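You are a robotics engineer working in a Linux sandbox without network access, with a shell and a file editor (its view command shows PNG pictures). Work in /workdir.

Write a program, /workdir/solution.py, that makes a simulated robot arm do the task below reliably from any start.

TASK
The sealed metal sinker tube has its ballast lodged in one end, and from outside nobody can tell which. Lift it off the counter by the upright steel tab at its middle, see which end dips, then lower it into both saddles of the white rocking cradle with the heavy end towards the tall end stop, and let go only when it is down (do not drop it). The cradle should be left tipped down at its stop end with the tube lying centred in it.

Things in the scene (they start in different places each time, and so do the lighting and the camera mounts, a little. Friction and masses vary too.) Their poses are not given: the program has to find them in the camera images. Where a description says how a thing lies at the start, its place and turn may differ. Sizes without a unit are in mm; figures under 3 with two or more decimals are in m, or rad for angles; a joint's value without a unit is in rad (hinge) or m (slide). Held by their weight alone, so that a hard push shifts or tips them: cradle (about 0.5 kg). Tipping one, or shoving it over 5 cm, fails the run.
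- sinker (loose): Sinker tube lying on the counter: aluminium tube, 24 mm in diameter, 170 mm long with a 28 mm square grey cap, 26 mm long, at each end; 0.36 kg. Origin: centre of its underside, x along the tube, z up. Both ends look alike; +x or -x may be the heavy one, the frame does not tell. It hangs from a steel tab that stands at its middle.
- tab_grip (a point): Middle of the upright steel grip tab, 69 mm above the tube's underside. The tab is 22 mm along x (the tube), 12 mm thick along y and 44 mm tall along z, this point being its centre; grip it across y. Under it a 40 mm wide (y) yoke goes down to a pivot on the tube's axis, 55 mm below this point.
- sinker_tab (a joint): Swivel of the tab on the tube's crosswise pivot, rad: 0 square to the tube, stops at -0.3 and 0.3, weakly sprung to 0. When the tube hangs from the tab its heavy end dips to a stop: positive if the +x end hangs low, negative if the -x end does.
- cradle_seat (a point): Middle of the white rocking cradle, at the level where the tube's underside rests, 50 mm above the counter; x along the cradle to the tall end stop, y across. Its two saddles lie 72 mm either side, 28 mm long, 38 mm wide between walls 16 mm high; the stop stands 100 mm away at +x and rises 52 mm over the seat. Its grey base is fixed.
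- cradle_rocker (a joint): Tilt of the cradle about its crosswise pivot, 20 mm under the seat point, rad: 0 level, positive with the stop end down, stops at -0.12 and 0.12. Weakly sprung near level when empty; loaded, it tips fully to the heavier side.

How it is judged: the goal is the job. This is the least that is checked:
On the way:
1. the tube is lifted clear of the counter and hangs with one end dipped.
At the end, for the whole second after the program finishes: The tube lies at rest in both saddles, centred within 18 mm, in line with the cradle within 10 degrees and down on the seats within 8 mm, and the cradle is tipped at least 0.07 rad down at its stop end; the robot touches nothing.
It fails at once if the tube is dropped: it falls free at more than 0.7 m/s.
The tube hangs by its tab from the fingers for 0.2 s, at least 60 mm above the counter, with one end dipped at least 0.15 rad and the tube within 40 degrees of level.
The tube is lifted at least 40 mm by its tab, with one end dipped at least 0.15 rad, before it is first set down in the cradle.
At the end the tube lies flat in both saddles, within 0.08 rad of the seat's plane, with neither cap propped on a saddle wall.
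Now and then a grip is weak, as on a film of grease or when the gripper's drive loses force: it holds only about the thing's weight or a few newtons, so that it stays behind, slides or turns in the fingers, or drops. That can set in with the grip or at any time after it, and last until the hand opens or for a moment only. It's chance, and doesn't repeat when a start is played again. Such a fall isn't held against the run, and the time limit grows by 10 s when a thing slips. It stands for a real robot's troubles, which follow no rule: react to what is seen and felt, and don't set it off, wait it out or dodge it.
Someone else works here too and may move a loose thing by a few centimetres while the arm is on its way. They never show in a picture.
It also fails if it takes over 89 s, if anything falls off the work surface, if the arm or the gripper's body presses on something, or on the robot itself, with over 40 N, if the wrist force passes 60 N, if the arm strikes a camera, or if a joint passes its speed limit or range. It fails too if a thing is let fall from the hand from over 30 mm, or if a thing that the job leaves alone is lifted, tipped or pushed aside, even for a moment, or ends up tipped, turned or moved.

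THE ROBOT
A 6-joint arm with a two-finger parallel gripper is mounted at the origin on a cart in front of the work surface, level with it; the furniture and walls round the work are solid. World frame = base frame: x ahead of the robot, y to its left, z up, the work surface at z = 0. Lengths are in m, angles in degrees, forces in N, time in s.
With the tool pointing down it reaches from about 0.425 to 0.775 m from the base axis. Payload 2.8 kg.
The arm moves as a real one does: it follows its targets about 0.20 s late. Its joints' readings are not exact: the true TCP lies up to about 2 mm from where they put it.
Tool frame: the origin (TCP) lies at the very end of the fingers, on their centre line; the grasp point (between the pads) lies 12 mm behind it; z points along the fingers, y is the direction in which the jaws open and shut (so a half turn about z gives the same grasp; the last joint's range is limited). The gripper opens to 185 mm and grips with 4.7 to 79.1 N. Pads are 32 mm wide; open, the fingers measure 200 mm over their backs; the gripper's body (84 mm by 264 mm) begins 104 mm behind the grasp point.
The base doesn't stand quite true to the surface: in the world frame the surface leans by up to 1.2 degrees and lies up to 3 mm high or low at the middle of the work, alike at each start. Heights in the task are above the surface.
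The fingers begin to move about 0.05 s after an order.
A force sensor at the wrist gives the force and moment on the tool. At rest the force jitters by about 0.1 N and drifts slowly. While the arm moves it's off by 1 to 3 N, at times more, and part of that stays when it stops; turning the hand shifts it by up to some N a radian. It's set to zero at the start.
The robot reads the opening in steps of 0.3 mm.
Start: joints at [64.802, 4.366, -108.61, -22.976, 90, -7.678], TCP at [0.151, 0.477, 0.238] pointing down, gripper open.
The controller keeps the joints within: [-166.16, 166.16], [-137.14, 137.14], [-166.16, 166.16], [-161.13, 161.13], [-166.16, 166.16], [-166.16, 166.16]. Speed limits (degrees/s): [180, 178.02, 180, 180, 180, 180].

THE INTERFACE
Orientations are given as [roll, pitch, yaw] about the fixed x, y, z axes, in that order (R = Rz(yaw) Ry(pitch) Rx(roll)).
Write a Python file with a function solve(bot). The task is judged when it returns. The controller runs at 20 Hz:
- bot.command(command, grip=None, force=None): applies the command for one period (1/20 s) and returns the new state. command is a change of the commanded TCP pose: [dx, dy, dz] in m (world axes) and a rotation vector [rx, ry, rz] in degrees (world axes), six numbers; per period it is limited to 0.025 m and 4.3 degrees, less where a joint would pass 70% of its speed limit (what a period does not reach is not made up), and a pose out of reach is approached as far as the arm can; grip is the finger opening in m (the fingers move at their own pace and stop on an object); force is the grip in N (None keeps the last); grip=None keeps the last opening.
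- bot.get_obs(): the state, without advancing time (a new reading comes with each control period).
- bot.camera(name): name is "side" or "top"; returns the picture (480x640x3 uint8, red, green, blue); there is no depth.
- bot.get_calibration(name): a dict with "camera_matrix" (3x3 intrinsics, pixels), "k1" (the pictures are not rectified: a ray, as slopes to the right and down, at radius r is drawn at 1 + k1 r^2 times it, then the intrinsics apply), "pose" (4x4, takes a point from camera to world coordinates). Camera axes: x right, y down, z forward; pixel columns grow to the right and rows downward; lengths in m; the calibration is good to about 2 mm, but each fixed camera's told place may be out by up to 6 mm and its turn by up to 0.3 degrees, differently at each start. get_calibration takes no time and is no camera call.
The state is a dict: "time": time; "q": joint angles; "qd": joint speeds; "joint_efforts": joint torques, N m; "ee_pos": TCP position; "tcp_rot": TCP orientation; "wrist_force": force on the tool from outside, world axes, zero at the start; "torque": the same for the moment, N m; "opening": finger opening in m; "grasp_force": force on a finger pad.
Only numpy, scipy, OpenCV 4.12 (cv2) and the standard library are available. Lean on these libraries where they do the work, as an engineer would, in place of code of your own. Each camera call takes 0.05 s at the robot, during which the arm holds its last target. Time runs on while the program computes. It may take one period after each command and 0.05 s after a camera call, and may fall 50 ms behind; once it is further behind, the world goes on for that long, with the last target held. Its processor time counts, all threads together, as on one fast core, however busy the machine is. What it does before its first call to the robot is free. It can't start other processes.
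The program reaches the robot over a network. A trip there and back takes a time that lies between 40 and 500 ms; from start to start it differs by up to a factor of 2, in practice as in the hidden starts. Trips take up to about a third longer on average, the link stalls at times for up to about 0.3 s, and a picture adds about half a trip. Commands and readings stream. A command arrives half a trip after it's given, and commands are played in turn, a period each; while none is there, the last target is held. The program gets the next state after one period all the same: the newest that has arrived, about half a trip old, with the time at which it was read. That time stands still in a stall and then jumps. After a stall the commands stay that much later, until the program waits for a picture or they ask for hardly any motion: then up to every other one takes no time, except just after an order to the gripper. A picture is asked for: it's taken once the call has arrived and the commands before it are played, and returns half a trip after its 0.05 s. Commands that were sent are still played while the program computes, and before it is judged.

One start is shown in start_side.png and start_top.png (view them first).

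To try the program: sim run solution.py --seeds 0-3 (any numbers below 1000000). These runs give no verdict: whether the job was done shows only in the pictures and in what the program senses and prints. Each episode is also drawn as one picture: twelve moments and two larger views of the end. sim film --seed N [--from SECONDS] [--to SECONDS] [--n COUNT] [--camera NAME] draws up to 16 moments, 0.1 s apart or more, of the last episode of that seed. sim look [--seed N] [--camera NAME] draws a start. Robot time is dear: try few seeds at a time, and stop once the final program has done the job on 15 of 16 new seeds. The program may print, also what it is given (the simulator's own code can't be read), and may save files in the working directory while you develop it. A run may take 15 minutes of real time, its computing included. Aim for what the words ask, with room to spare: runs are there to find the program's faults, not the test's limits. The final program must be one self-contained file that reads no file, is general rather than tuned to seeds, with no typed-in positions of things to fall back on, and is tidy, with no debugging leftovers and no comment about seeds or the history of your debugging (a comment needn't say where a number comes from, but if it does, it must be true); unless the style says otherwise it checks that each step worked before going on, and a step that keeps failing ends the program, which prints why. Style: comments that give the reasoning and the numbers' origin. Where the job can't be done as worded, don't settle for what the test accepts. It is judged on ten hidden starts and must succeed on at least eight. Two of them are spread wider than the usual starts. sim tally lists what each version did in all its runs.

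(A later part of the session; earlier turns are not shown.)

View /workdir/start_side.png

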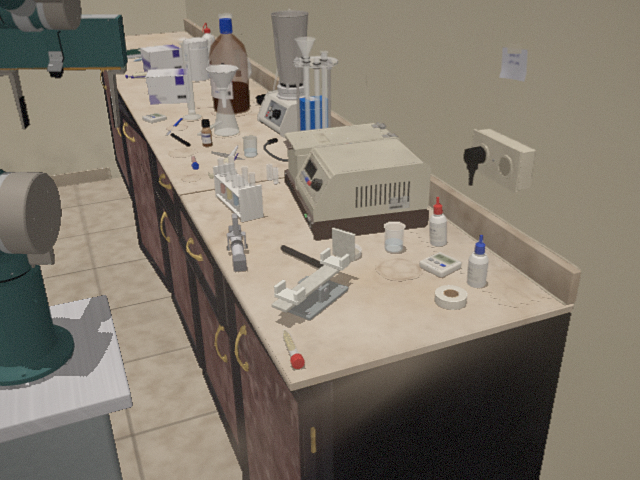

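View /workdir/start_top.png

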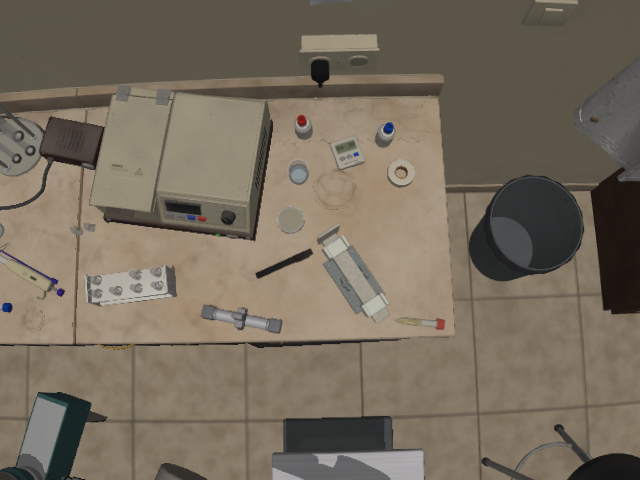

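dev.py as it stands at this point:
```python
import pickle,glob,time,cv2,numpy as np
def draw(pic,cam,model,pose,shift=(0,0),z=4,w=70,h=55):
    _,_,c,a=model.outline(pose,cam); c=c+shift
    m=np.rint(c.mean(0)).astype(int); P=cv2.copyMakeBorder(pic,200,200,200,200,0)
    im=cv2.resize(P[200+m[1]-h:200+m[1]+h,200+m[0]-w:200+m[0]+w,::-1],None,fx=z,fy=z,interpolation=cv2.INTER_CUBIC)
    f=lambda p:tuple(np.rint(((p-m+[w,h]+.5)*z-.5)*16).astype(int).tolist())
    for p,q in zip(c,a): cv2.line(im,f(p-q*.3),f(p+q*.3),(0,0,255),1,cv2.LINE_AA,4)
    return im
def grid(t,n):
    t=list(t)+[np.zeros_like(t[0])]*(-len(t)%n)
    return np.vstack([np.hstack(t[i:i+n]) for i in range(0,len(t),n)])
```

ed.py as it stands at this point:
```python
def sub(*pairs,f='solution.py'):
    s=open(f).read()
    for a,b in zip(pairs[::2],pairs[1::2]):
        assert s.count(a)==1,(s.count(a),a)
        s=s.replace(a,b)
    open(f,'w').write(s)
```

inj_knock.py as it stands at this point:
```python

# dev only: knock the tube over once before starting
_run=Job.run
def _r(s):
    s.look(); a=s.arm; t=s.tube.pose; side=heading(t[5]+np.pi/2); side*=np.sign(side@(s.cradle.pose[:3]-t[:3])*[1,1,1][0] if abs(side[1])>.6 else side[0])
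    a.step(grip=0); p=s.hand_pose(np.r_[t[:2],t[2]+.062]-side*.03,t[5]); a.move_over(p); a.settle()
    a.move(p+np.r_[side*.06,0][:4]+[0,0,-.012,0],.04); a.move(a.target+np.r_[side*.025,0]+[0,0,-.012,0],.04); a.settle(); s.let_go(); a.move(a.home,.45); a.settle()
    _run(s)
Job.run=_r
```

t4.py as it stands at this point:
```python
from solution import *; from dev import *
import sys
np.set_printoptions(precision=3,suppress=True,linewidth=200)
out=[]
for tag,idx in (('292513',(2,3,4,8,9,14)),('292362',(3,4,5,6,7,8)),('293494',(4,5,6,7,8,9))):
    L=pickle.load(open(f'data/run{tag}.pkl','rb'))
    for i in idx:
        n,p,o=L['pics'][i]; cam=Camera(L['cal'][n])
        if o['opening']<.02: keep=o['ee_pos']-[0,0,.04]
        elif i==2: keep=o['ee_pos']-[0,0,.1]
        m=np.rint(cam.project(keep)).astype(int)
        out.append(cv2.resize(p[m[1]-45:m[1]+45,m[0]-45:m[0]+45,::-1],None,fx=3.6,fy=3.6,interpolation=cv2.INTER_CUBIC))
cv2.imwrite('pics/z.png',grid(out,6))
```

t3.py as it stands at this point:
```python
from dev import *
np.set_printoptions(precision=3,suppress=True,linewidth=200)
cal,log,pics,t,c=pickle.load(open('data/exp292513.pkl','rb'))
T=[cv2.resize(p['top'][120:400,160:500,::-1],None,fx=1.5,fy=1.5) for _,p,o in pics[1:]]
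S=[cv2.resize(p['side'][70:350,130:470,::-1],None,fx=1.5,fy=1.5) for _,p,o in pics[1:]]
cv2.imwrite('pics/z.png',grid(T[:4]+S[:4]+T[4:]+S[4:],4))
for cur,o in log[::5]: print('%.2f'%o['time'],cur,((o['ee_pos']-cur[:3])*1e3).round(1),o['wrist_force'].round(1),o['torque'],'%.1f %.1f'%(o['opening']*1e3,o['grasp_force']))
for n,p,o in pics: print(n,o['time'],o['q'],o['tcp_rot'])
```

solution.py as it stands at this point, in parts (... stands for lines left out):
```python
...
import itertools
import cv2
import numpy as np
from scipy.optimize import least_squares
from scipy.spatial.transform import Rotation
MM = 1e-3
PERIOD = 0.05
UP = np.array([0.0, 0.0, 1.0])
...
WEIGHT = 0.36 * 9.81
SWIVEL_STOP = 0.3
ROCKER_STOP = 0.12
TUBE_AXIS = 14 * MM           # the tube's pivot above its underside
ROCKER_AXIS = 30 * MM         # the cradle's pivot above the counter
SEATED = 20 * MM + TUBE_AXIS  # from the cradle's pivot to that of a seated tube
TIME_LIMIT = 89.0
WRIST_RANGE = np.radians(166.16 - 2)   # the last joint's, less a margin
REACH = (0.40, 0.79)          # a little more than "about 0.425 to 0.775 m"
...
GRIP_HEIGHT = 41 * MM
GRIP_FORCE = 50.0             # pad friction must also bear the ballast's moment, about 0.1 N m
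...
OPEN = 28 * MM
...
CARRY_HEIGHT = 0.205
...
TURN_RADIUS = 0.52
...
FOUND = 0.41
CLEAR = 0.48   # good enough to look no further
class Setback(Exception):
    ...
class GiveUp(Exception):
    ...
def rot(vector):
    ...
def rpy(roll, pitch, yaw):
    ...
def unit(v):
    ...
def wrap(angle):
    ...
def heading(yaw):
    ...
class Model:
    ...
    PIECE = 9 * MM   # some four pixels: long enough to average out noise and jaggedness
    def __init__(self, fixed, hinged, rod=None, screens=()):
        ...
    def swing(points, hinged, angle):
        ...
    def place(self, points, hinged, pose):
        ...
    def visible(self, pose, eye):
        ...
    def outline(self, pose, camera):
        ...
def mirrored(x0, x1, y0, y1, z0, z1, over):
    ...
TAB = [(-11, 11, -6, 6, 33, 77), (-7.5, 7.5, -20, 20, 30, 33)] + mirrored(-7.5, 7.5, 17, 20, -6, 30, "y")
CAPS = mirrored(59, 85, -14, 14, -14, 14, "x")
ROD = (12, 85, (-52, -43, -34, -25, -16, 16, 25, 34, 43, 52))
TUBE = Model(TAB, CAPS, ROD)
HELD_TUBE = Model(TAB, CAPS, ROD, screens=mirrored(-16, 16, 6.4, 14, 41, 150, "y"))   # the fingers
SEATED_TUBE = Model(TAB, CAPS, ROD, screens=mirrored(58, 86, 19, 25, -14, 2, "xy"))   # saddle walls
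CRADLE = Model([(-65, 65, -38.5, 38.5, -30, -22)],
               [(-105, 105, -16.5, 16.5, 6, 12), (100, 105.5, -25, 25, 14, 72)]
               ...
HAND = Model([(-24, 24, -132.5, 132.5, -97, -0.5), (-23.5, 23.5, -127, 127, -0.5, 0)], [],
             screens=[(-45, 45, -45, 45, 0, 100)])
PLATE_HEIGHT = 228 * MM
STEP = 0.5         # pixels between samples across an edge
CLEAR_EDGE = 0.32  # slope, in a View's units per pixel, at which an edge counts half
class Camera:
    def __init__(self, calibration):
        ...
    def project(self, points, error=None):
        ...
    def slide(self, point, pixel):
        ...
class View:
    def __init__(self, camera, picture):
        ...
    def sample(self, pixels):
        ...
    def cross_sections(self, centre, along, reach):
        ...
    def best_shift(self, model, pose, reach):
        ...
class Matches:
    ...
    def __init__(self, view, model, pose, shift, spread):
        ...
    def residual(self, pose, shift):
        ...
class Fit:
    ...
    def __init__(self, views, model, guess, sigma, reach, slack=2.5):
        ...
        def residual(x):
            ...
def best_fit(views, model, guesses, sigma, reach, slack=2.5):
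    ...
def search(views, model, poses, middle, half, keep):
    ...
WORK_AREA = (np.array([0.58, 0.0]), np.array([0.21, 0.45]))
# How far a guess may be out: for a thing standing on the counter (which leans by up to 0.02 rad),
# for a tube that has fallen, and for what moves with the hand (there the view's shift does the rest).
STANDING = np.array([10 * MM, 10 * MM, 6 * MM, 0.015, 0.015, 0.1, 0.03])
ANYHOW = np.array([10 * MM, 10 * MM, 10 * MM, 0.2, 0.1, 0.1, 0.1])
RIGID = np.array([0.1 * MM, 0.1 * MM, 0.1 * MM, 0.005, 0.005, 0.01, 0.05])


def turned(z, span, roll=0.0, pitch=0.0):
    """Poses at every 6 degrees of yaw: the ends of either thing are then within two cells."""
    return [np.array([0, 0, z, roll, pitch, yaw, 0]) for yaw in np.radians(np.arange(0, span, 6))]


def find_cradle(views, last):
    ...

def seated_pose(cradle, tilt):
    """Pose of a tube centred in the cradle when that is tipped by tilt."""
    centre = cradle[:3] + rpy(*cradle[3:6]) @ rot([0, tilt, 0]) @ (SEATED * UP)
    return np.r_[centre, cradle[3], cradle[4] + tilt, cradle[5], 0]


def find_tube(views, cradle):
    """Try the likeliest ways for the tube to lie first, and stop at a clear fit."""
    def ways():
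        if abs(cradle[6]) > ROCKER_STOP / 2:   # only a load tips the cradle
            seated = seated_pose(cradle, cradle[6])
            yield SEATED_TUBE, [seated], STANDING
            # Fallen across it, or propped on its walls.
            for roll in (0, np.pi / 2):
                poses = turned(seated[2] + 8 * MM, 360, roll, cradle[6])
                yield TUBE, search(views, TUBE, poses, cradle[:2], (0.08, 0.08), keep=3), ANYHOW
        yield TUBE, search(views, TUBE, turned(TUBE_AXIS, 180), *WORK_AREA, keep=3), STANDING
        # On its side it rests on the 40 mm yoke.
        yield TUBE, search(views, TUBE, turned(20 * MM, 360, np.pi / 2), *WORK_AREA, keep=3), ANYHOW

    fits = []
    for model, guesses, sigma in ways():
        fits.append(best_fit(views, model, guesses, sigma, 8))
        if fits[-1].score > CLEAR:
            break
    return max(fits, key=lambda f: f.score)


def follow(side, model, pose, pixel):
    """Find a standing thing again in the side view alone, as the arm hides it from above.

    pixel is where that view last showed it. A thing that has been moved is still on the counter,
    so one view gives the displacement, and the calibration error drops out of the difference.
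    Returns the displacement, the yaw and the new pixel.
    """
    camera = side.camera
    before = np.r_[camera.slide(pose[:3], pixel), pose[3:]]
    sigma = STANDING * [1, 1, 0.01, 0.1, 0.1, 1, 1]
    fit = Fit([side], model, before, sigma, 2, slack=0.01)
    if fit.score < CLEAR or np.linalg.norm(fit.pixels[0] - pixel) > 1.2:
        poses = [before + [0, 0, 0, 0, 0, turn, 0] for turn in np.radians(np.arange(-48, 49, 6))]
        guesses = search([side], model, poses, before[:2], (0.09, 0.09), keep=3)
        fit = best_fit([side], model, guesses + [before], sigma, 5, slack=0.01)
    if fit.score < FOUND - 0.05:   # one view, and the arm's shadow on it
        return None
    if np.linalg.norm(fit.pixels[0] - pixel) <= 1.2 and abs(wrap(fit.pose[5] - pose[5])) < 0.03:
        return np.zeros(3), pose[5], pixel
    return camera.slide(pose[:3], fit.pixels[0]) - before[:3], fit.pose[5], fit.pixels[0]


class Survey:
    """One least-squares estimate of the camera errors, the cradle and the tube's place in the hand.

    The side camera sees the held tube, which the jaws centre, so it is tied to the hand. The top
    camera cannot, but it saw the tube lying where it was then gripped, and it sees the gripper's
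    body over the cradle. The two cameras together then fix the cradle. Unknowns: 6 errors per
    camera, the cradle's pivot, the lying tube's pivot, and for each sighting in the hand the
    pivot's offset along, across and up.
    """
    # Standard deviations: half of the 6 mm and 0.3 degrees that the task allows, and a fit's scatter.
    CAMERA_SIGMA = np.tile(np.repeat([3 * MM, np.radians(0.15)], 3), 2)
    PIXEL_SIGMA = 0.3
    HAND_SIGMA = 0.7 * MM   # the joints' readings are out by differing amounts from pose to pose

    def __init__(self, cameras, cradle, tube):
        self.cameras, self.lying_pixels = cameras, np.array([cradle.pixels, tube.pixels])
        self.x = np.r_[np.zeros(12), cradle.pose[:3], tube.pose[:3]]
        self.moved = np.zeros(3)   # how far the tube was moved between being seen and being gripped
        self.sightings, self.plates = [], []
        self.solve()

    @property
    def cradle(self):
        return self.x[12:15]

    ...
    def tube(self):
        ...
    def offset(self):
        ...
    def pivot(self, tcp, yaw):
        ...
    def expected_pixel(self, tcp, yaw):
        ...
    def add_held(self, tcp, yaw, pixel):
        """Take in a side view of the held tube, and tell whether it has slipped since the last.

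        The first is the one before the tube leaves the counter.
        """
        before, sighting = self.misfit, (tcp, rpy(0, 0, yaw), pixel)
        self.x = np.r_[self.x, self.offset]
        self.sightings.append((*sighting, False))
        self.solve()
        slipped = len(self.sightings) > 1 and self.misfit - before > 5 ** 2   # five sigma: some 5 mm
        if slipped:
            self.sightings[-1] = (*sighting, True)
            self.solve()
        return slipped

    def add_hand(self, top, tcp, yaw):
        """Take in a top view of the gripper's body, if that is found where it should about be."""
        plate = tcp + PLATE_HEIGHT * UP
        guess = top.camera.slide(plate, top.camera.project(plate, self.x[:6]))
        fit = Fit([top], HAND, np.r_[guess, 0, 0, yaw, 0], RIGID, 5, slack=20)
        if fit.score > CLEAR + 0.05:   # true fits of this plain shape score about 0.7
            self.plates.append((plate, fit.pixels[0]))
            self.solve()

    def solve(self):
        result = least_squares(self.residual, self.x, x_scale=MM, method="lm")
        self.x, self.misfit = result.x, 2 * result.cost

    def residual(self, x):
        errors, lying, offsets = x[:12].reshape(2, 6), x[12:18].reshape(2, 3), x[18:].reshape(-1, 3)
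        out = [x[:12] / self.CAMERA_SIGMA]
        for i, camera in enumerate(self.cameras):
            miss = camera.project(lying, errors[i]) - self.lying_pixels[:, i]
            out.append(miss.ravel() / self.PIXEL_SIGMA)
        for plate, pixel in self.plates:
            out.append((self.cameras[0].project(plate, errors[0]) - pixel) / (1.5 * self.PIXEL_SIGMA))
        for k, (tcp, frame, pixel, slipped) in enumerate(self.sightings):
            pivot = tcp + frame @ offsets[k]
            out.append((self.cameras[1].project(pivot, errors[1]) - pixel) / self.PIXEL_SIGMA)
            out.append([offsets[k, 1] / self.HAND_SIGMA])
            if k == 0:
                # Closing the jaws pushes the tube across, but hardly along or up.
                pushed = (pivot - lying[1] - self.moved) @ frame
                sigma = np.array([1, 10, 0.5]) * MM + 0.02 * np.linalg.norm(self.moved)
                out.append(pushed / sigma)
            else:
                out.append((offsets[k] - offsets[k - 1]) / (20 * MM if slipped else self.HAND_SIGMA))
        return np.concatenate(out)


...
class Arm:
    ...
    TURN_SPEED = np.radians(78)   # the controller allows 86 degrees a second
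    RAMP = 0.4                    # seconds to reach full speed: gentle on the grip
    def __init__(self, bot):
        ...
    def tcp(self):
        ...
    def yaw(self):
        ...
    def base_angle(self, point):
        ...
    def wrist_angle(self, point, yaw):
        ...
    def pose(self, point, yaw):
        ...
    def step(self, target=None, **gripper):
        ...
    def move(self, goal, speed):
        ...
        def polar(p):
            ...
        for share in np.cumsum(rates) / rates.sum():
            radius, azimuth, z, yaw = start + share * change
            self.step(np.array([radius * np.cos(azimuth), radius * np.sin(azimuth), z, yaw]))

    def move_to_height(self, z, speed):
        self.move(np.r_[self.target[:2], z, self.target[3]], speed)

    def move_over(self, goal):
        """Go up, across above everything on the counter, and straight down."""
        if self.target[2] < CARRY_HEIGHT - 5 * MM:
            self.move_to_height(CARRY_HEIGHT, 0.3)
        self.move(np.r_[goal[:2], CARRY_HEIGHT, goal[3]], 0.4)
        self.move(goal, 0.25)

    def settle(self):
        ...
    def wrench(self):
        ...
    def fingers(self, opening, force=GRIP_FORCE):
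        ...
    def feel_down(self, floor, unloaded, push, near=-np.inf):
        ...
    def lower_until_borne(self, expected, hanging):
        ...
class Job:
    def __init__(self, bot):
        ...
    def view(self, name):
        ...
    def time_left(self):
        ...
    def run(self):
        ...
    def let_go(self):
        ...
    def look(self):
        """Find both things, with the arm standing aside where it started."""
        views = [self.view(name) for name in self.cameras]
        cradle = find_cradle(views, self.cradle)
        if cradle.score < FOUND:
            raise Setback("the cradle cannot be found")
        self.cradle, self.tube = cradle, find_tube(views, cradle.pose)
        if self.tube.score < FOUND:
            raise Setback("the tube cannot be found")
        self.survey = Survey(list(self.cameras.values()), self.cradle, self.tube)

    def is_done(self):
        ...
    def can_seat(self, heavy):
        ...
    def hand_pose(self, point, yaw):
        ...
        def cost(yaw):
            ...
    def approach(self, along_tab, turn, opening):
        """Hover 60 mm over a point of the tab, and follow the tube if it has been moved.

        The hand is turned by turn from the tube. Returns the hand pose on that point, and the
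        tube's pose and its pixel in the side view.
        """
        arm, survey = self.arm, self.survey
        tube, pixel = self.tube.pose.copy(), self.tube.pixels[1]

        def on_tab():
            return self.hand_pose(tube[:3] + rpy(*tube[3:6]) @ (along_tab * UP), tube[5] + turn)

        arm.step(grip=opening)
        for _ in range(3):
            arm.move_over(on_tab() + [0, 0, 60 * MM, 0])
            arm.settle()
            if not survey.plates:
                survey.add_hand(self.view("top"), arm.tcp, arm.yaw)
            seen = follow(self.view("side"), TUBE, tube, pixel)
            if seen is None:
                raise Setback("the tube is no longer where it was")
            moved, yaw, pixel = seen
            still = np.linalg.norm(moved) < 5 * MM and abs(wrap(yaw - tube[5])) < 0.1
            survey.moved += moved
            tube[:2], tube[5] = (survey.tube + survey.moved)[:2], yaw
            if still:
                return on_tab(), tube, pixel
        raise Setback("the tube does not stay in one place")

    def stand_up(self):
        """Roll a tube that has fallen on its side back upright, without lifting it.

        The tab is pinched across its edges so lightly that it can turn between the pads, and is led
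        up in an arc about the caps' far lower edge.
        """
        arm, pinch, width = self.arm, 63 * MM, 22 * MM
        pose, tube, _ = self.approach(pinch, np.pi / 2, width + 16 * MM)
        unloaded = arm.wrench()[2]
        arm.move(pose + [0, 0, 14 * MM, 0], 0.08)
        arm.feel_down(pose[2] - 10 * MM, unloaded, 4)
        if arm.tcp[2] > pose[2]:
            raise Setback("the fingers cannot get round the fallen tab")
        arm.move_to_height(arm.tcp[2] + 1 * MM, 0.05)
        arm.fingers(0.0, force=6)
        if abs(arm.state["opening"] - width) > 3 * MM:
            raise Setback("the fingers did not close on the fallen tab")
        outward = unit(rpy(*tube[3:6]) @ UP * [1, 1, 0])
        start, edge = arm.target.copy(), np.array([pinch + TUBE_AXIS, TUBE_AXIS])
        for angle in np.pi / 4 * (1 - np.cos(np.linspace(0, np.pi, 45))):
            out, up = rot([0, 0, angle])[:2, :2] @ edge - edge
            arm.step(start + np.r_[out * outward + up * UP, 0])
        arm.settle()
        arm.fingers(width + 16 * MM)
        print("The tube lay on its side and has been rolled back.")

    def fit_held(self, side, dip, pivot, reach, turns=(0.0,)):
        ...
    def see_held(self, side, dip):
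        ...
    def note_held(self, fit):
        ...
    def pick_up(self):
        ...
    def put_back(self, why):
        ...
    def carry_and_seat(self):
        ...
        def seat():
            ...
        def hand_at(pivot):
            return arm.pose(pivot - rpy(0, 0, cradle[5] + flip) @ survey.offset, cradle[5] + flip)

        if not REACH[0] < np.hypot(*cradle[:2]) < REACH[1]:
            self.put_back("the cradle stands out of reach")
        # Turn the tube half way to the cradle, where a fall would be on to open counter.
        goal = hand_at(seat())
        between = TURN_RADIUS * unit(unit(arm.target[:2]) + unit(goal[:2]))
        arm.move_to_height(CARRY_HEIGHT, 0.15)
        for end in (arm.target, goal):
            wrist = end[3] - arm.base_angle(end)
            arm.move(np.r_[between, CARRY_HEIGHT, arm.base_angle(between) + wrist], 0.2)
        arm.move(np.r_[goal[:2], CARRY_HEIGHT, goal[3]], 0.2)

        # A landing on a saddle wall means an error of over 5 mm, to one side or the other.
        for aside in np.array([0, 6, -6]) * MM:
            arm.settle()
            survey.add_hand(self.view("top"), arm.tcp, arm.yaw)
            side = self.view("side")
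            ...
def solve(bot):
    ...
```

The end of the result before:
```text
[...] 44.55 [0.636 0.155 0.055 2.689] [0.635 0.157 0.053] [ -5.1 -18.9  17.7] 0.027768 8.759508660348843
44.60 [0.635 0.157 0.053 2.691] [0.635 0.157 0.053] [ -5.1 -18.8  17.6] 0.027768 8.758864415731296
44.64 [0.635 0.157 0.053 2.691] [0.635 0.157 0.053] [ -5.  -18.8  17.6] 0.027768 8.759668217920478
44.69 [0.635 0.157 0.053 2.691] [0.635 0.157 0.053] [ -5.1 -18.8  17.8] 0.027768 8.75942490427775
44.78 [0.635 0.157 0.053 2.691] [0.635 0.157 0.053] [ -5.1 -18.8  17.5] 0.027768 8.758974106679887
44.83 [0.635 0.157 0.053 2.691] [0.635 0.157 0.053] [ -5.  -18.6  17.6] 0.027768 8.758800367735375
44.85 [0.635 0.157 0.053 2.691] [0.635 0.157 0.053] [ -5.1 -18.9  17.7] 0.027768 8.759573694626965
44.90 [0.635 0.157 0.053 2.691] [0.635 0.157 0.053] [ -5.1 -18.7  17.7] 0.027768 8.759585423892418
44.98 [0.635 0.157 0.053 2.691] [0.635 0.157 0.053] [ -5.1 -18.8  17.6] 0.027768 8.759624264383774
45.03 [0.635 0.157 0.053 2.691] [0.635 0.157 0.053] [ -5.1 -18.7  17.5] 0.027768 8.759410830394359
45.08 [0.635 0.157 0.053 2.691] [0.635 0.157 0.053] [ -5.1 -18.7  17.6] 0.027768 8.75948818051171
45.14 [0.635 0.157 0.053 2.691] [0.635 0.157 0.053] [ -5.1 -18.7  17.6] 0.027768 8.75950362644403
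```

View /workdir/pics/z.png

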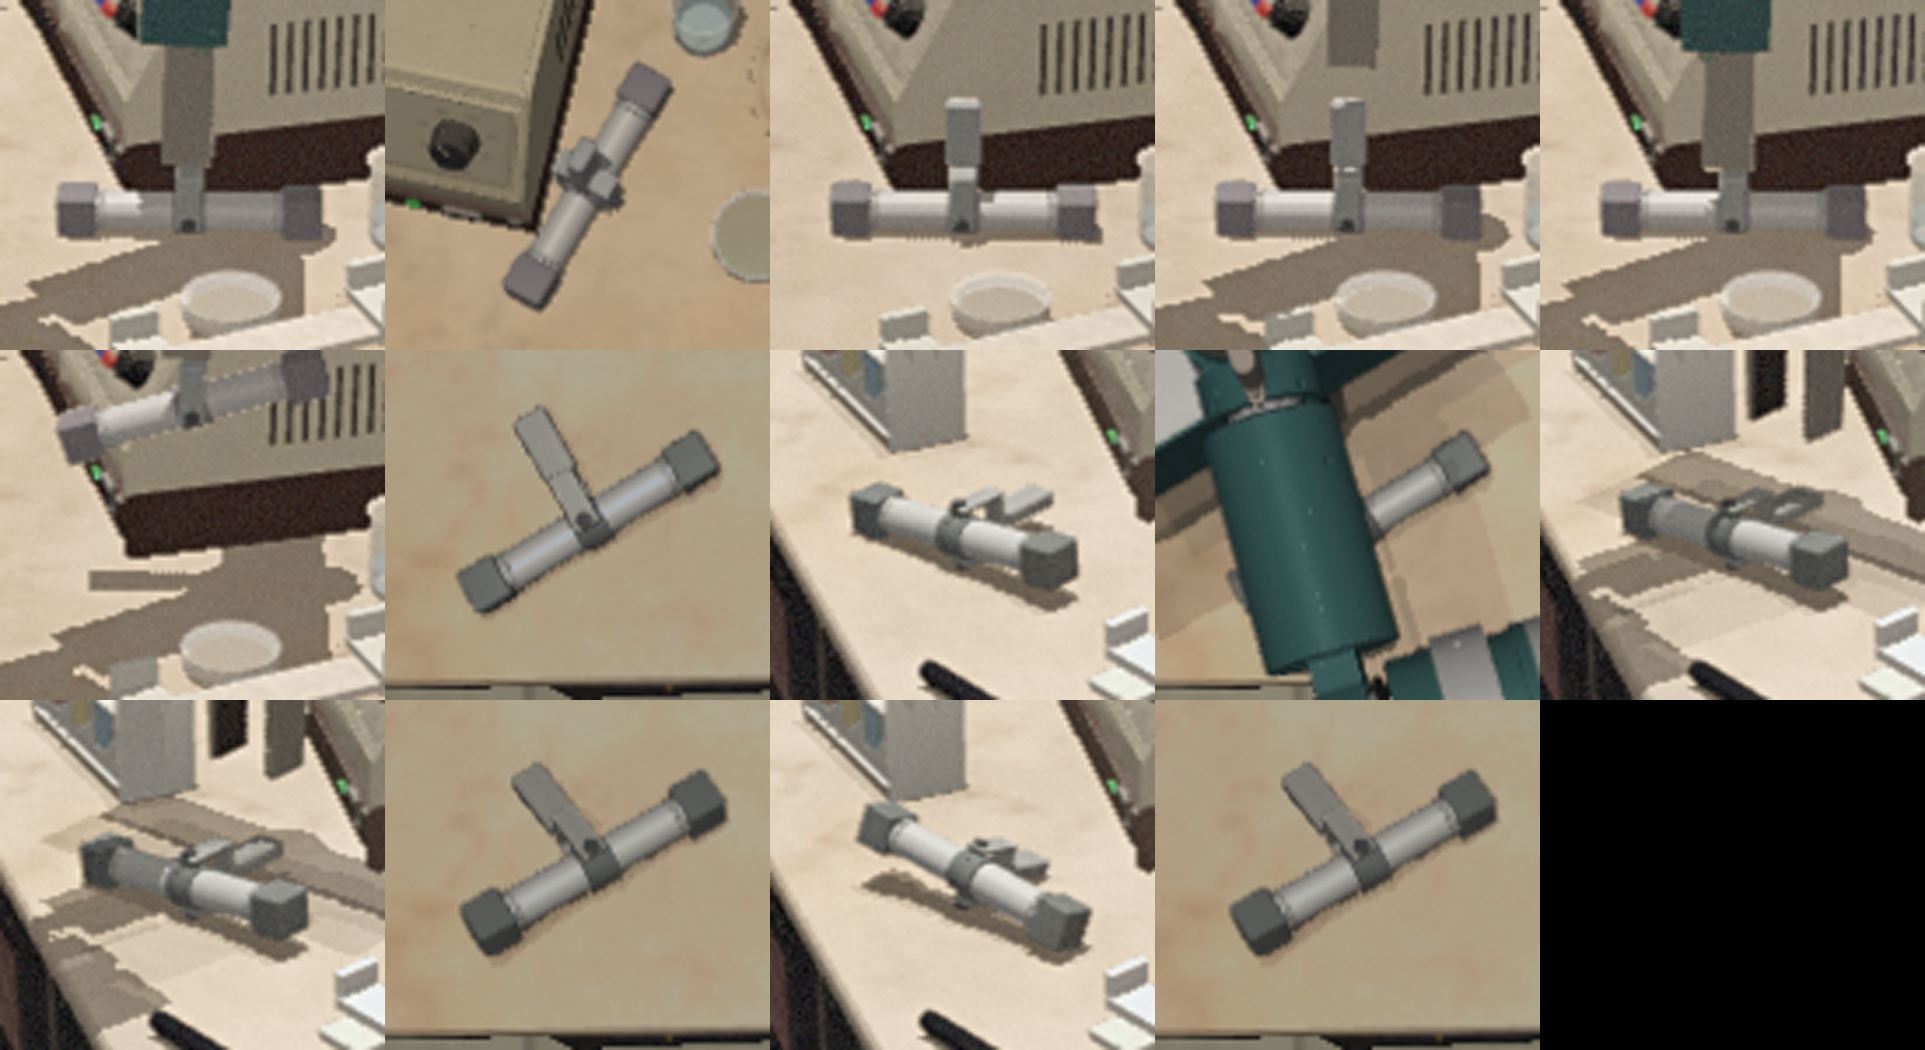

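```bash
cd /workdir; cat > t10.py <<'E'
from solution import *; from dev import *
np.set_printoptions(precision=2,suppress=True,linewidth=220)
n=0
for fn in sorted(glob.glob('data/run*.pkl')+glob.glob('data/old/run*.pkl')):
    L=pickle.load(open(fn,'rb')); C={n:Camera(L['cal'][n]) for n in('top','side')}
    for c in C:
        R=[]
        for nm,p,o in L['pics']:
            if nm!=c or o['ee_pos'][0]<.3: continue
            g=np.r_[o['ee_pos']+[0,0,PLATE_HEIGHT],0,0,np.radians(o['tcp_rot'][2]),0]
            f=Fit([View(C[c],p)],HAND,g,RIGID,8,20); R.append(np.r_[f.score,f.pixels[0]-C[c].project(g[:3]),o['tcp_rot'][2],o['ee_pos'][2]])
        if not R: continue
        R=np.array(R); n+=len(R); d=abs(R[:,1:3]-np.median(R[:,1:3],0)).max(1)
        print(fn[-10:-4],c,R[:,0].min().round(2),np.median(R[:,1:3],0),d.max().round(1),R[d>1.6])
print(n)
E
OMP_NUM_THREADS=1 python3 t10.py
```

```text
266185 side 0.67 [-3.3  -0.32] 1.3 []
267544 side 0.57 [1.61 1.06] 0.9 []
268538 side 0.56 [-2.51 -2.86] 0.8 []
269926 side 0.66 [-1.34 -3.62] 0.5 []
276301 side 0.53 [ 0.56 -3.02] 0.5 []
278162 side 0.6 [-0.81 -3.45] 0.7 []
292362 side 0.56 [2.01 0.86] 0.7 []
292513 side 0.56 [-1.07  0.5 ] 0.8 []
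293494 side 0.48 [0.87 1.62] 0.9 []
293736 side 0.61 [-2.51 -0.99] 1.0 []
294607 side 0.65 [-1.12 -0.05] 0.9 []
263111 top 0.65 [-3.29 -0.44] 1.5 []
263111 side 0.62 [-2.45 -3.74] 1.9 [[  0.7   -4.39  -3.88 153.9    0.12]]
265956 top 0.86 [1.63 1.51] 0.0 []
265956 side 0.66 [ 0.36 -0.58] 0.6 []
268753 top 0.81 [-5.17  0.3 ] 0.0 []
268753 side 0.63 [-2.11  1.  ] 0.3 []
272527 top 0.76 [-2.   -0.58] 0.0 []
272527 side 0.61 [-0.53  0.49] 1.4 []
273079 top 0.73 [-1.83  0.82] 0.0 []
273079 side 0.53 [-4.51 -0.46] 0.7 []
273569 top 0.75 [-5.   -1.95] 0.0 []
273569 side 0.66 [-1.25 -1.1 ] 0.8 []
275421 top 0.8 [2.34 0.02] 0.0 []
275421 side 0.57 [-2.38 -0.82] 0.5 []
289713 top 0.79 [-1.94  3.52] 0.0 []
289713 side 0.62 [-2.17  1.07] 0.5 []
290993 top 0.7 [-2.54 -3.16] 0.0 []
290993 side 0.62 [-1.75  2.58] 1.6 []
292621 top 0.76 [-1.22 -2.02] 0.0 []
292621 side 0.55 [-0.68 -1.39] 0.9 []
293736 top 0.85 [-0.61  0.07] 0.0 []
293736 side 0.5 [-3.08 -1.23] 0.0 []
294391 top 0.83 [1.38 0.88] 0.0 []
294391 side 0.52 [-0.95 -2.23] 0.5 []
294607 top 0.69 [-1.03  3.46] 0.8 []
294607 side 0.63 [-0.78 -0.03] 0.7 []
298604 top 0.65 [2.67 0.22] 0.7 []
298604 side 0.47 [-0.34  1.05] 0.6 []
169
```

```bash
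cd /workdir; python3 - <<'E'
from ed import sub
s=open('solution.py').read()
a=s.index('    def add_hand'); b=s.index('    def solve(self)')
s=s[:a]+'''    def add_hand(self, view, tcp, yaw):
        """Take in a view of the gripper's body, unless it is not found or contradicts the rest."""
        plate = tcp + PLATE_HEIGHT * UP
        fit = Fit([view], HAND, np.r_[plate, 0, 0, yaw, 0], RIGID, 8, slack=20)
        if fit.score > FOUND:
            before = self.misfit
            self.plates.append((self.cameras.index(view.camera), plate, fit.pixels[0]))
            self.solve()
            if self.misfit - before > self.OUTLIER:
                self.plates.pop()
                self.solve()

'''+s[b:]
a=s.index('    The side camera sees the held tube, which'); b=s.index('    @property\n    def cradle')
s=s[:a]+'''    Sightings of the gripper's body, whose place the arm reports, tie each camera to the hand; so do
    those of the held tube, which the jaws centre. The two cameras together then fix the cradle and
    the lying tube. Unknowns: 6 errors per camera, the cradle's pivot, the lying tube's pivot, and
    for each sighting of the held tube its pivot's offset from the fingertips: along, across and up.
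    """
    # Standard deviations: half of the 6 mm and 0.3 degrees that the task allows, and a fit's scatter.
    CAMERA_SIGMA = np.tile(np.repeat([3 * MM, np.radians(0.15)], 3), 2)
    PIXEL_SIGMA = 0.3
    HAND_SIGMA = 0.7 * MM   # the joints' readings are out by differing amounts from pose to pose
    OUTLIER = 5 ** 2        # a rise in the misfit of five sigma, which is some 5 mm

    def __init__(self, cameras, cradle, tube, plates):
        """plates are the sightings of the gripper's body so far; they hold from round to round."""
        self.cameras, self.lying_pixels = cameras, np.array([cradle.pixels, tube.pixels])
        self.x = np.r_[np.zeros(12), cradle.pose[:3], tube.pose[:3]]
        self.moved = np.zeros(3)   # how far the tube was moved between being seen and being gripped
        self.plates, self.sightings = plates, []
        self.solve()

'''+s[b:]
a=s.index('        arm.step(grip=opening)'); b=s.index('    def stand_up')
s=s[:a]+'''        def has_moved(side):
            nonlocal pixel
            seen = follow(side, TUBE, tube, pixel)
            if seen is None:
                raise Setback("the tube is no longer where it was")
            moved, yaw, pixel = seen
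            turned_by = abs(wrap(yaw - tube[5]))
            survey.moved += moved
            tube[:3], tube[5] = survey.tube + survey.moved, yaw
            return np.linalg.norm(moved) > 4 * MM or turned_by > 0.1

        arm.step(grip=opening)
        tube[:3] = survey.tube
        if not survey.plates:
            # The cameras are tied to the hand before the fingers go down among the things.
            arm.cross_to(on_tab())
            arm.settle()
            has_moved(self.see_hand())
        for _ in range(3):
            hover = on_tab() + [0, 0, 60 * MM, 0]
            if np.linalg.norm(hover[:2] - arm.target[:2]) > 2 * MM or arm.target[2] < hover[2] + 0.02:
                arm.cross_to(hover)
            arm.move(hover, 0.25)
            arm.settle()
            if not has_moved(self.view("side")):
                return on_tab(), tube, pixel
        raise Setback("the tube does not stay in one place")

'''+s[b:]
a=s.index('def find_tube'); b=s.index('def follow')
s=s[:a]+'''def find_tube(views, cradle):
    """Try the likeliest ways for the tube to lie first, and stop at a clear fit."""
    def fallen(poses, area):
        # It may rest on a cap's edge and its pivot bolt, or on a wall: try it tilted as well.
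        tilts = [[0, 0, 0, r, p, 0, 0] for r in (-0.3, 0, 0.3) for p in (-0.2, 0, 0.2)]
        guesses = [g + t for g in search(views, TUBE, poses, *area, keep=2) for t in tilts]
        return Fit(views, TUBE, best_fit(views, TUBE, guesses, ANYHOW, 8).pose, ANYHOW, 2)

    def ways():
        if abs(cradle[6]) > ROCKER_STOP / 2:   # only a load tips the cradle
            seated = seated_pose(cradle, cradle[6])
            yield Fit(views, SEATED_TUBE, seated, STANDING, 8)
            for roll, span in ((0, 180), (np.pi / 2, 360)):
                yield fallen(turned(seated[2] + 8 * MM, span, roll), (cradle[:2], (0.08, 0.08)))
        guesses = search(views, TUBE, turned(TUBE_AXIS, 180), *WORK_AREA, keep=3)
        yield best_fit(views, TUBE, guesses, STANDING, 8)
        yield fallen(turned(23 * MM, 360, np.pi / 2), WORK_AREA)   # on its side, on the yoke
        yield fallen(turned(30 * MM, 180), WORK_AREA)              # upright, but on something

    fits = []
    for fit in ways():
        fits.append(fit)
        if fit.score > CLEAR:
            break
    return max(fits, key=lambda f: f.score)


'''+s[b:]
open('solution.py','w').write(s)
sub('''self.misfit - before > 5 ** 2   # five sigma: some 5 mm''','self.misfit - before > self.OUTLIER',
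'''        for plate, pixel in self.plates:
            out.append((self.cameras[0].project(plate, errors[0]) - pixel) / (1.5 * self.PIXEL_SIGMA))
''','''        for i, plate, pixel in self.plates:
            # The hand's own error adds about half a pixel.
            miss = self.cameras[i].project(plate, errors[i]) - pixel
            out.append(miss / np.hypot(self.PIXEL_SIGMA, 0.5))
''',
'''    def move_over(self, goal):
        """Go up, across above everything on the counter, and straight down."""''','''    def cross_to(self, goal):
        """Go straight up, and across to over the goal above everything on the counter."""''',
'''        self.move(goal, 0.25)
''','',
'def turned(z, span, roll=0.0, pitch=0.0):','def turned(z, span, roll=0.0):','[0, 0, z, roll, pitch, yaw, 0]','[0, 0, z, roll, 0, yaw, 0]',
'''        self.survey = Survey(list(self.cameras.values()), self.cradle, self.tube)
''','''        plates = self.survey.plates if self.survey else []
        self.survey = Survey(list(self.cameras.values()), self.cradle, self.tube, plates)

    def see_hand(self):
        """Show the gripper's body to both cameras; return the side view."""
        top, side = self.view("top"), self.view("side")
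        for view in (top, side):
            self.survey.add_hand(view, self.arm.tcp, self.arm.yaw)
        return side
''',
'''            survey.add_hand(self.view("top"), arm.tcp, arm.yaw)
            side = self.view("side")
''','''            side = self.see_hand()
''',
'''        outward = unit(rpy(*tube[3:6]) @ UP * [1, 1, 0])
        start, edge = arm.target.copy(), np.array([pinch + TUBE_AXIS, TUBE_AXIS])
        for angle in np.pi / 4 * (1 - np.cos(np.linspace(0, np.pi, 45))):
            out, up = rot([0, 0, angle])[:2, :2] @ edge - edge
''','''        tab = rpy(*tube[3:6]) @ UP
        start, outward, rise = arm.target.copy(), unit(tab * [1, 1, 0]), np.arcsin(tab[2])
        angles = rise + (np.pi / 2 - rise) * (1 - np.cos(np.linspace(0, np.pi, 45))) / 2
        arc = (pinch + TUBE_AXIS + 1j * TUBE_AXIS) * np.exp(1j * angles)   # outward + i up
        for out, up in zip((arc - arc[0]).real, (arc - arc[0]).imag):
''')
sub("a.move_over(p)","a.cross_to(p); a.move(p,.25)",f='inj_knock.py')
E
cat > t11.py <<'E'
from solution import *; from dev import *
import sys
np.set_printoptions(precision=3,suppress=True,linewidth=220)
out=[]
for tag,i in (('293736',2),('293736',7),('294607',2)):
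    L=pickle.load(open(f'data/run{tag}.pkl','rb')); C=[Camera(L['cal'][n]) for n in('top','side')]
    V=[View(c,L['pics'][i+k][1]) for k,c in enumerate(C)]; c=find_cradle(V,None); t0=time.time(); t=find_tube(V,c.pose); print(time.time()-t0,t.pose,t.score)
    out+=[draw(L['pics'][i+k][1],C[k],TUBE,t.pose,t.pixels[k]-C[k].project(t.pose[:3]),w=60,h=45) for k in(0,1)]
    if i==2: print(follow(View(C[1],L['pics'][5][1]),TUBE,t.pose,t.pixels[1]))
cv2.imwrite('pics/z.png',grid(out,2))
E
OMP_NUM_THREADS=1 python3 t11.py
```

View /workdir/pics/z.png

```text
4.003994941711426 [ 0.481  0.187  0.012  1.591  0.025  2.111 -0.006] 0.5197098936055958
(array([0.003, 0.016, 0.   ]), np.float64(2.120987783041328), array([266.441, 243.58 ]))
2.6640496253967285 [ 0.485  0.184  0.024  1.863 -0.147  2.175 -0.078] 0.5390850024545497
2.667386531829834 [ 0.49   0.17   0.003  1.65   0.05   5.872 -0.008] 0.5750377321225439
(array([0., 0., 0.]), np.float64(5.871971370571455), array([265.208, 254.695]))
```

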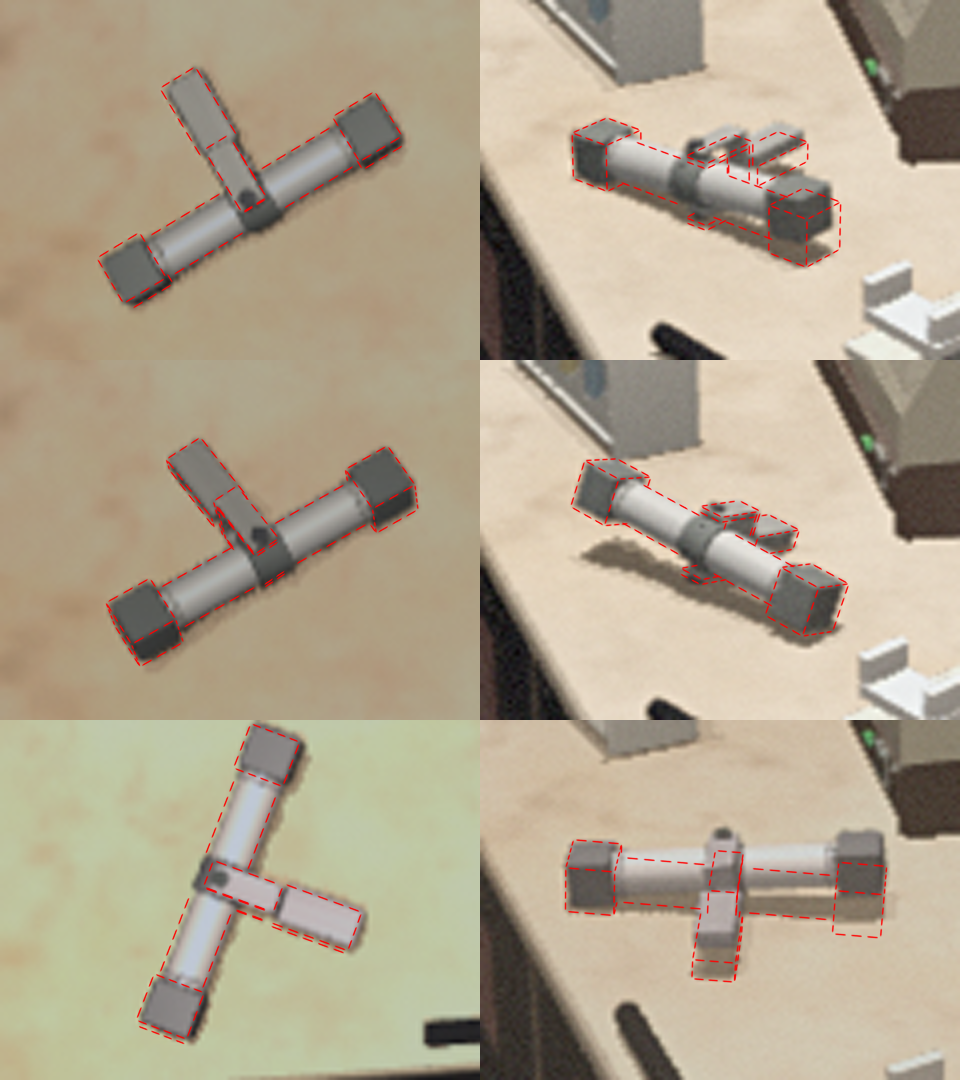

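```bash
cd /workdir; python3 - <<'E'
from ed import sub
sub('''        # It may rest on a cap's edge and its pivot bolt, or on a wall: try it tilted as well.
        tilts = [[0, 0, 0, r, p, 0, 0] for r in (-0.3, 0, 0.3) for p in (-0.2, 0, 0.2)]
''','''        # It may see-saw on its pivot bolt (by about 0.12 rad) or lie on a wall: try it tilted too.
        tilts = [[0, 0, 0, r, p, 0, 0] for r in (-0.25, 0, 0.25) for p in (-0.12, 0, 0.12)]
''')
E
OMP_NUM_THREADS=1 python3 t11.py
```

View /workdir/pics/z.png

```text
2.947864055633545 [0.481 0.188 0.016 1.568 0.111 2.081 0.011] 0.5631164826088105
(array([0., 0., 0.]), np.float64(2.080512114294301), array([266.733, 244.562]))
2.897189140319824 [ 0.485  0.185  0.023  1.864 -0.143  2.178 -0.083] 0.5452762159360318
3.068833351135254 [ 0.489  0.167  0.014  1.568 -0.098  5.886 -0.032] 0.6344502817040565
(array([0., 0., 0.]), np.float64(5.885699929365945), array([265.217, 249.976]))
```

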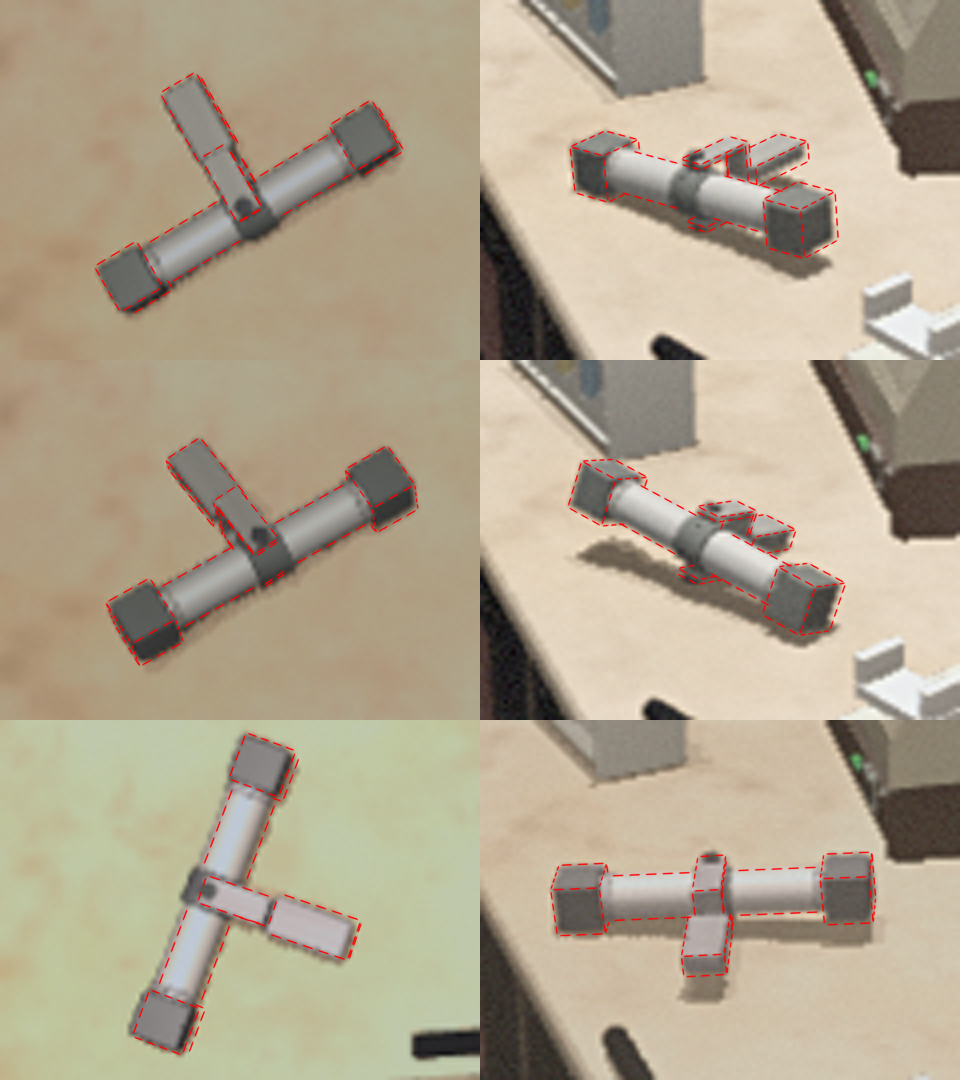

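```bash
cd /workdir; cat >> dbg_tail.py <<'E'
def _prof(cls,name):
    f=getattr(cls,name)
    def g(self,*a,**k):
        r=f(self,*a,**k); _L['fits'].append((name,_L['job'].bot.get_obs()['time'])); return r
    setattr(cls,name,g)
for _n in('move','settle','wrench','fingers','feel_down'): _prof(Arm,_n)
_prof(Job,'view')
E
cat > mk.sh <<'E'
cat solution.py dbg_tail.py > dbg.py; cat dbg.py inj_knock.py > dbgk.py; cat dbg.py inj_weak.py > dbgw.py
E
cat > sum.sh <<'E'
grep -E "^seed.*(ran|stop)|peaks|MISS|At |Stop|not down|Trace|Error|weak|inject|rolled|no time|Done" $1 | sed 's/look cradle.*\] \(0...\) tube.*\] \(0... MISS\)/\1 \2/; s/peaks.*limit)://'
E
sh mk.sh; sim run dbg.py --seeds 18 >r2.txt; sim run dbgk.py --seeds 7,5,11 >> r2.txt; sim run dbgw.py --seeds 1-4 >>r2.txt; sh sum.sh r2.txt
python3 - <<'E'
import pickle
L=pickle.load(open('data/run263111.pkl','rb')); t=0
for n,u in L['fits']: print('%s %.1f'%(n,u-t),end=', '); t=u
E
```

```text
seed 18: ran (76.64 s, 2.95 s of it while the program computed)
   {'wrist_N': 14.75, 'joint_speed': 0.43}; upsets: ['sinker was moved 35 mm at 4.4 s']
    At 10 s: a finger came down on the tab.
    At 35 s: the last joint cannot turn the tube round in this grip; it has been set down for a new grip.
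     74.0 0.58 0.50 MISS [ 1.2 -0.3 -0.7]
    Done: the tube lies in the cradle, which is tipped down at its stop.
seed 7: ran (73.38 s, 3.82 s of it while the program computed)
   {'wrist_N': 7.85, 'joint_speed': 0.42}
    The tube lay on its side and has been rolled back.
     70.9 0.58 0.51 MISS [ 1.7 -1.4  0.4]
    Done: the tube lies in the cradle, which is tipped down at its stop.
seed 5: ran (81.75 s, 3.39 s of it while the program computed)
   {'wrist_N': 11.87, 'joint_speed': 0.43}
    The tube lay on its side and has been rolled back.
     78.6 0.61 0.59 MISS [2.6 0.3 0.3]
    Done: the tube lies in the cradle, which is tipped down at its stop.
seed 11: ran (76.48 s, 3.52 s of it while the program computed)
   {'wrist_N': 8.36, 'joint_speed': 0.42}
    The tube lay on its side and has been rolled back.
     73.7 0.54 0.52 MISS [ 1.8 -1.  -0.4]
    Done: the tube lies in the cradle, which is tipped down at its stop.
seed 1: ran (45.88 s, 2.62 s of it while the program computed)
   {'wrist_N': 8.25, 'joint_speed': 0.43}
    inject {'d': np.float64(6.0), 'n': np.float64(99.0), 't0': None, 'on': 0}
    21.9 weak on
    35.3 weak off
     42.1 0.57 0.50 MISS [-0.7 -1.5  1.4]
    Done: the tube lies in the cradle, which is tipped down at its stop.
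seed 2: ran (43.28 s, 1.74 s of it while the program computed)
   {'wrist_N': 7.92, 'joint_speed': 0.43}; upsets: ['sinker was moved 19 mm at 6.8 s']
    inject {'d': np.float64(13.0), 'n': np.float64(99.0), 't0': None, 'on': 0}
    31.2 weak on
    35.4 weak off
     40.7 0.55 0.50 MISS [ 1.4  0.7 -0.1]
    Done: the tube lies in the cradle, which is tipped down at its stop.
seed 3: ran (40.46 s, 2.19 s of it while the program computed)
   {'wrist_N': 7.72, 'joint_speed': 0.24}; upsets: ['sinker was moved 25 mm at 3.6 s']
    inject {'d': np.float64(0.5), 'n': np.float64(1.0), 't0': None, 'on': 0}
    15.8 weak on
    16.7 weak off
     37.6 0.54 0.49 MISS [-0.3 -1.6 -0.1]
    Done: the tube lies in the cradle, which is tipped down at its stop.
seed 4: ran (43.13 s, 1.05 s of it while the program computed)
   {'wrist_N': 10.91, 'joint_speed': 0.43}
    inject {'d': np.float64(0.5), 'n': np.float64(1.0), 't0': None, 'on': 0}
    15.9 weak on
    16.6 weak off
     40.3 0.58 0.49 MISS [ 0.4 -1.5  0. ]
    Done: the tube lies in the cradle, which is tipped down at its stop.
view 0.4, view 0.5, move 3.1, settle 1.5, view 0.5, view 0.4, move 0.7, move 0.7, settle 1.2, view 0.5, wrench 0.2, move 0.7, feel_down 0.2, fingers 0.1, move 0.8, move 1.8, settle 1.0, view 0.5, view 0.5, move 2.3, move 0.8, settle 1.3, view 0.5, wrench 0.2, move 0.7, feel_down 2.2, move 0.7, settle 0.8, wrench 0.2, fingers 0.8, view 0.5, move 0.9, move 0.9, settle 1.0, view 0.4, wrench 0.4, move 0.4, move 1.0, move 1.0, settle 0.9, feel_down 1.6, wrench 0.6, fingers 0.5, move 1.0, move 1.8, settle 1.2, view 0.5, view 0.5, move 2.7, move 0.7, settle 1.2, view 0.5, wrench 0.2, move 0.7, feel_down 2.2, move 0.7, settle 0.8, wrench 0.2, fingers 0.7, view 0.5, move 0.8, move 0.9, settle 1.0, view 0.5, wrench 0.3, move 0.6, move 1.2, move 2.1, move 1.0, settle 1.0, view 0.5, view 0.5, move 0.7, wrench 0.2, move 1.0, move 1.1, feel_down 3.2, wrench 0.7, view 0.4, fingers 0.6, move 0.8, move 2.0, settle 1.3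, view 0.5, view 0.5,
```

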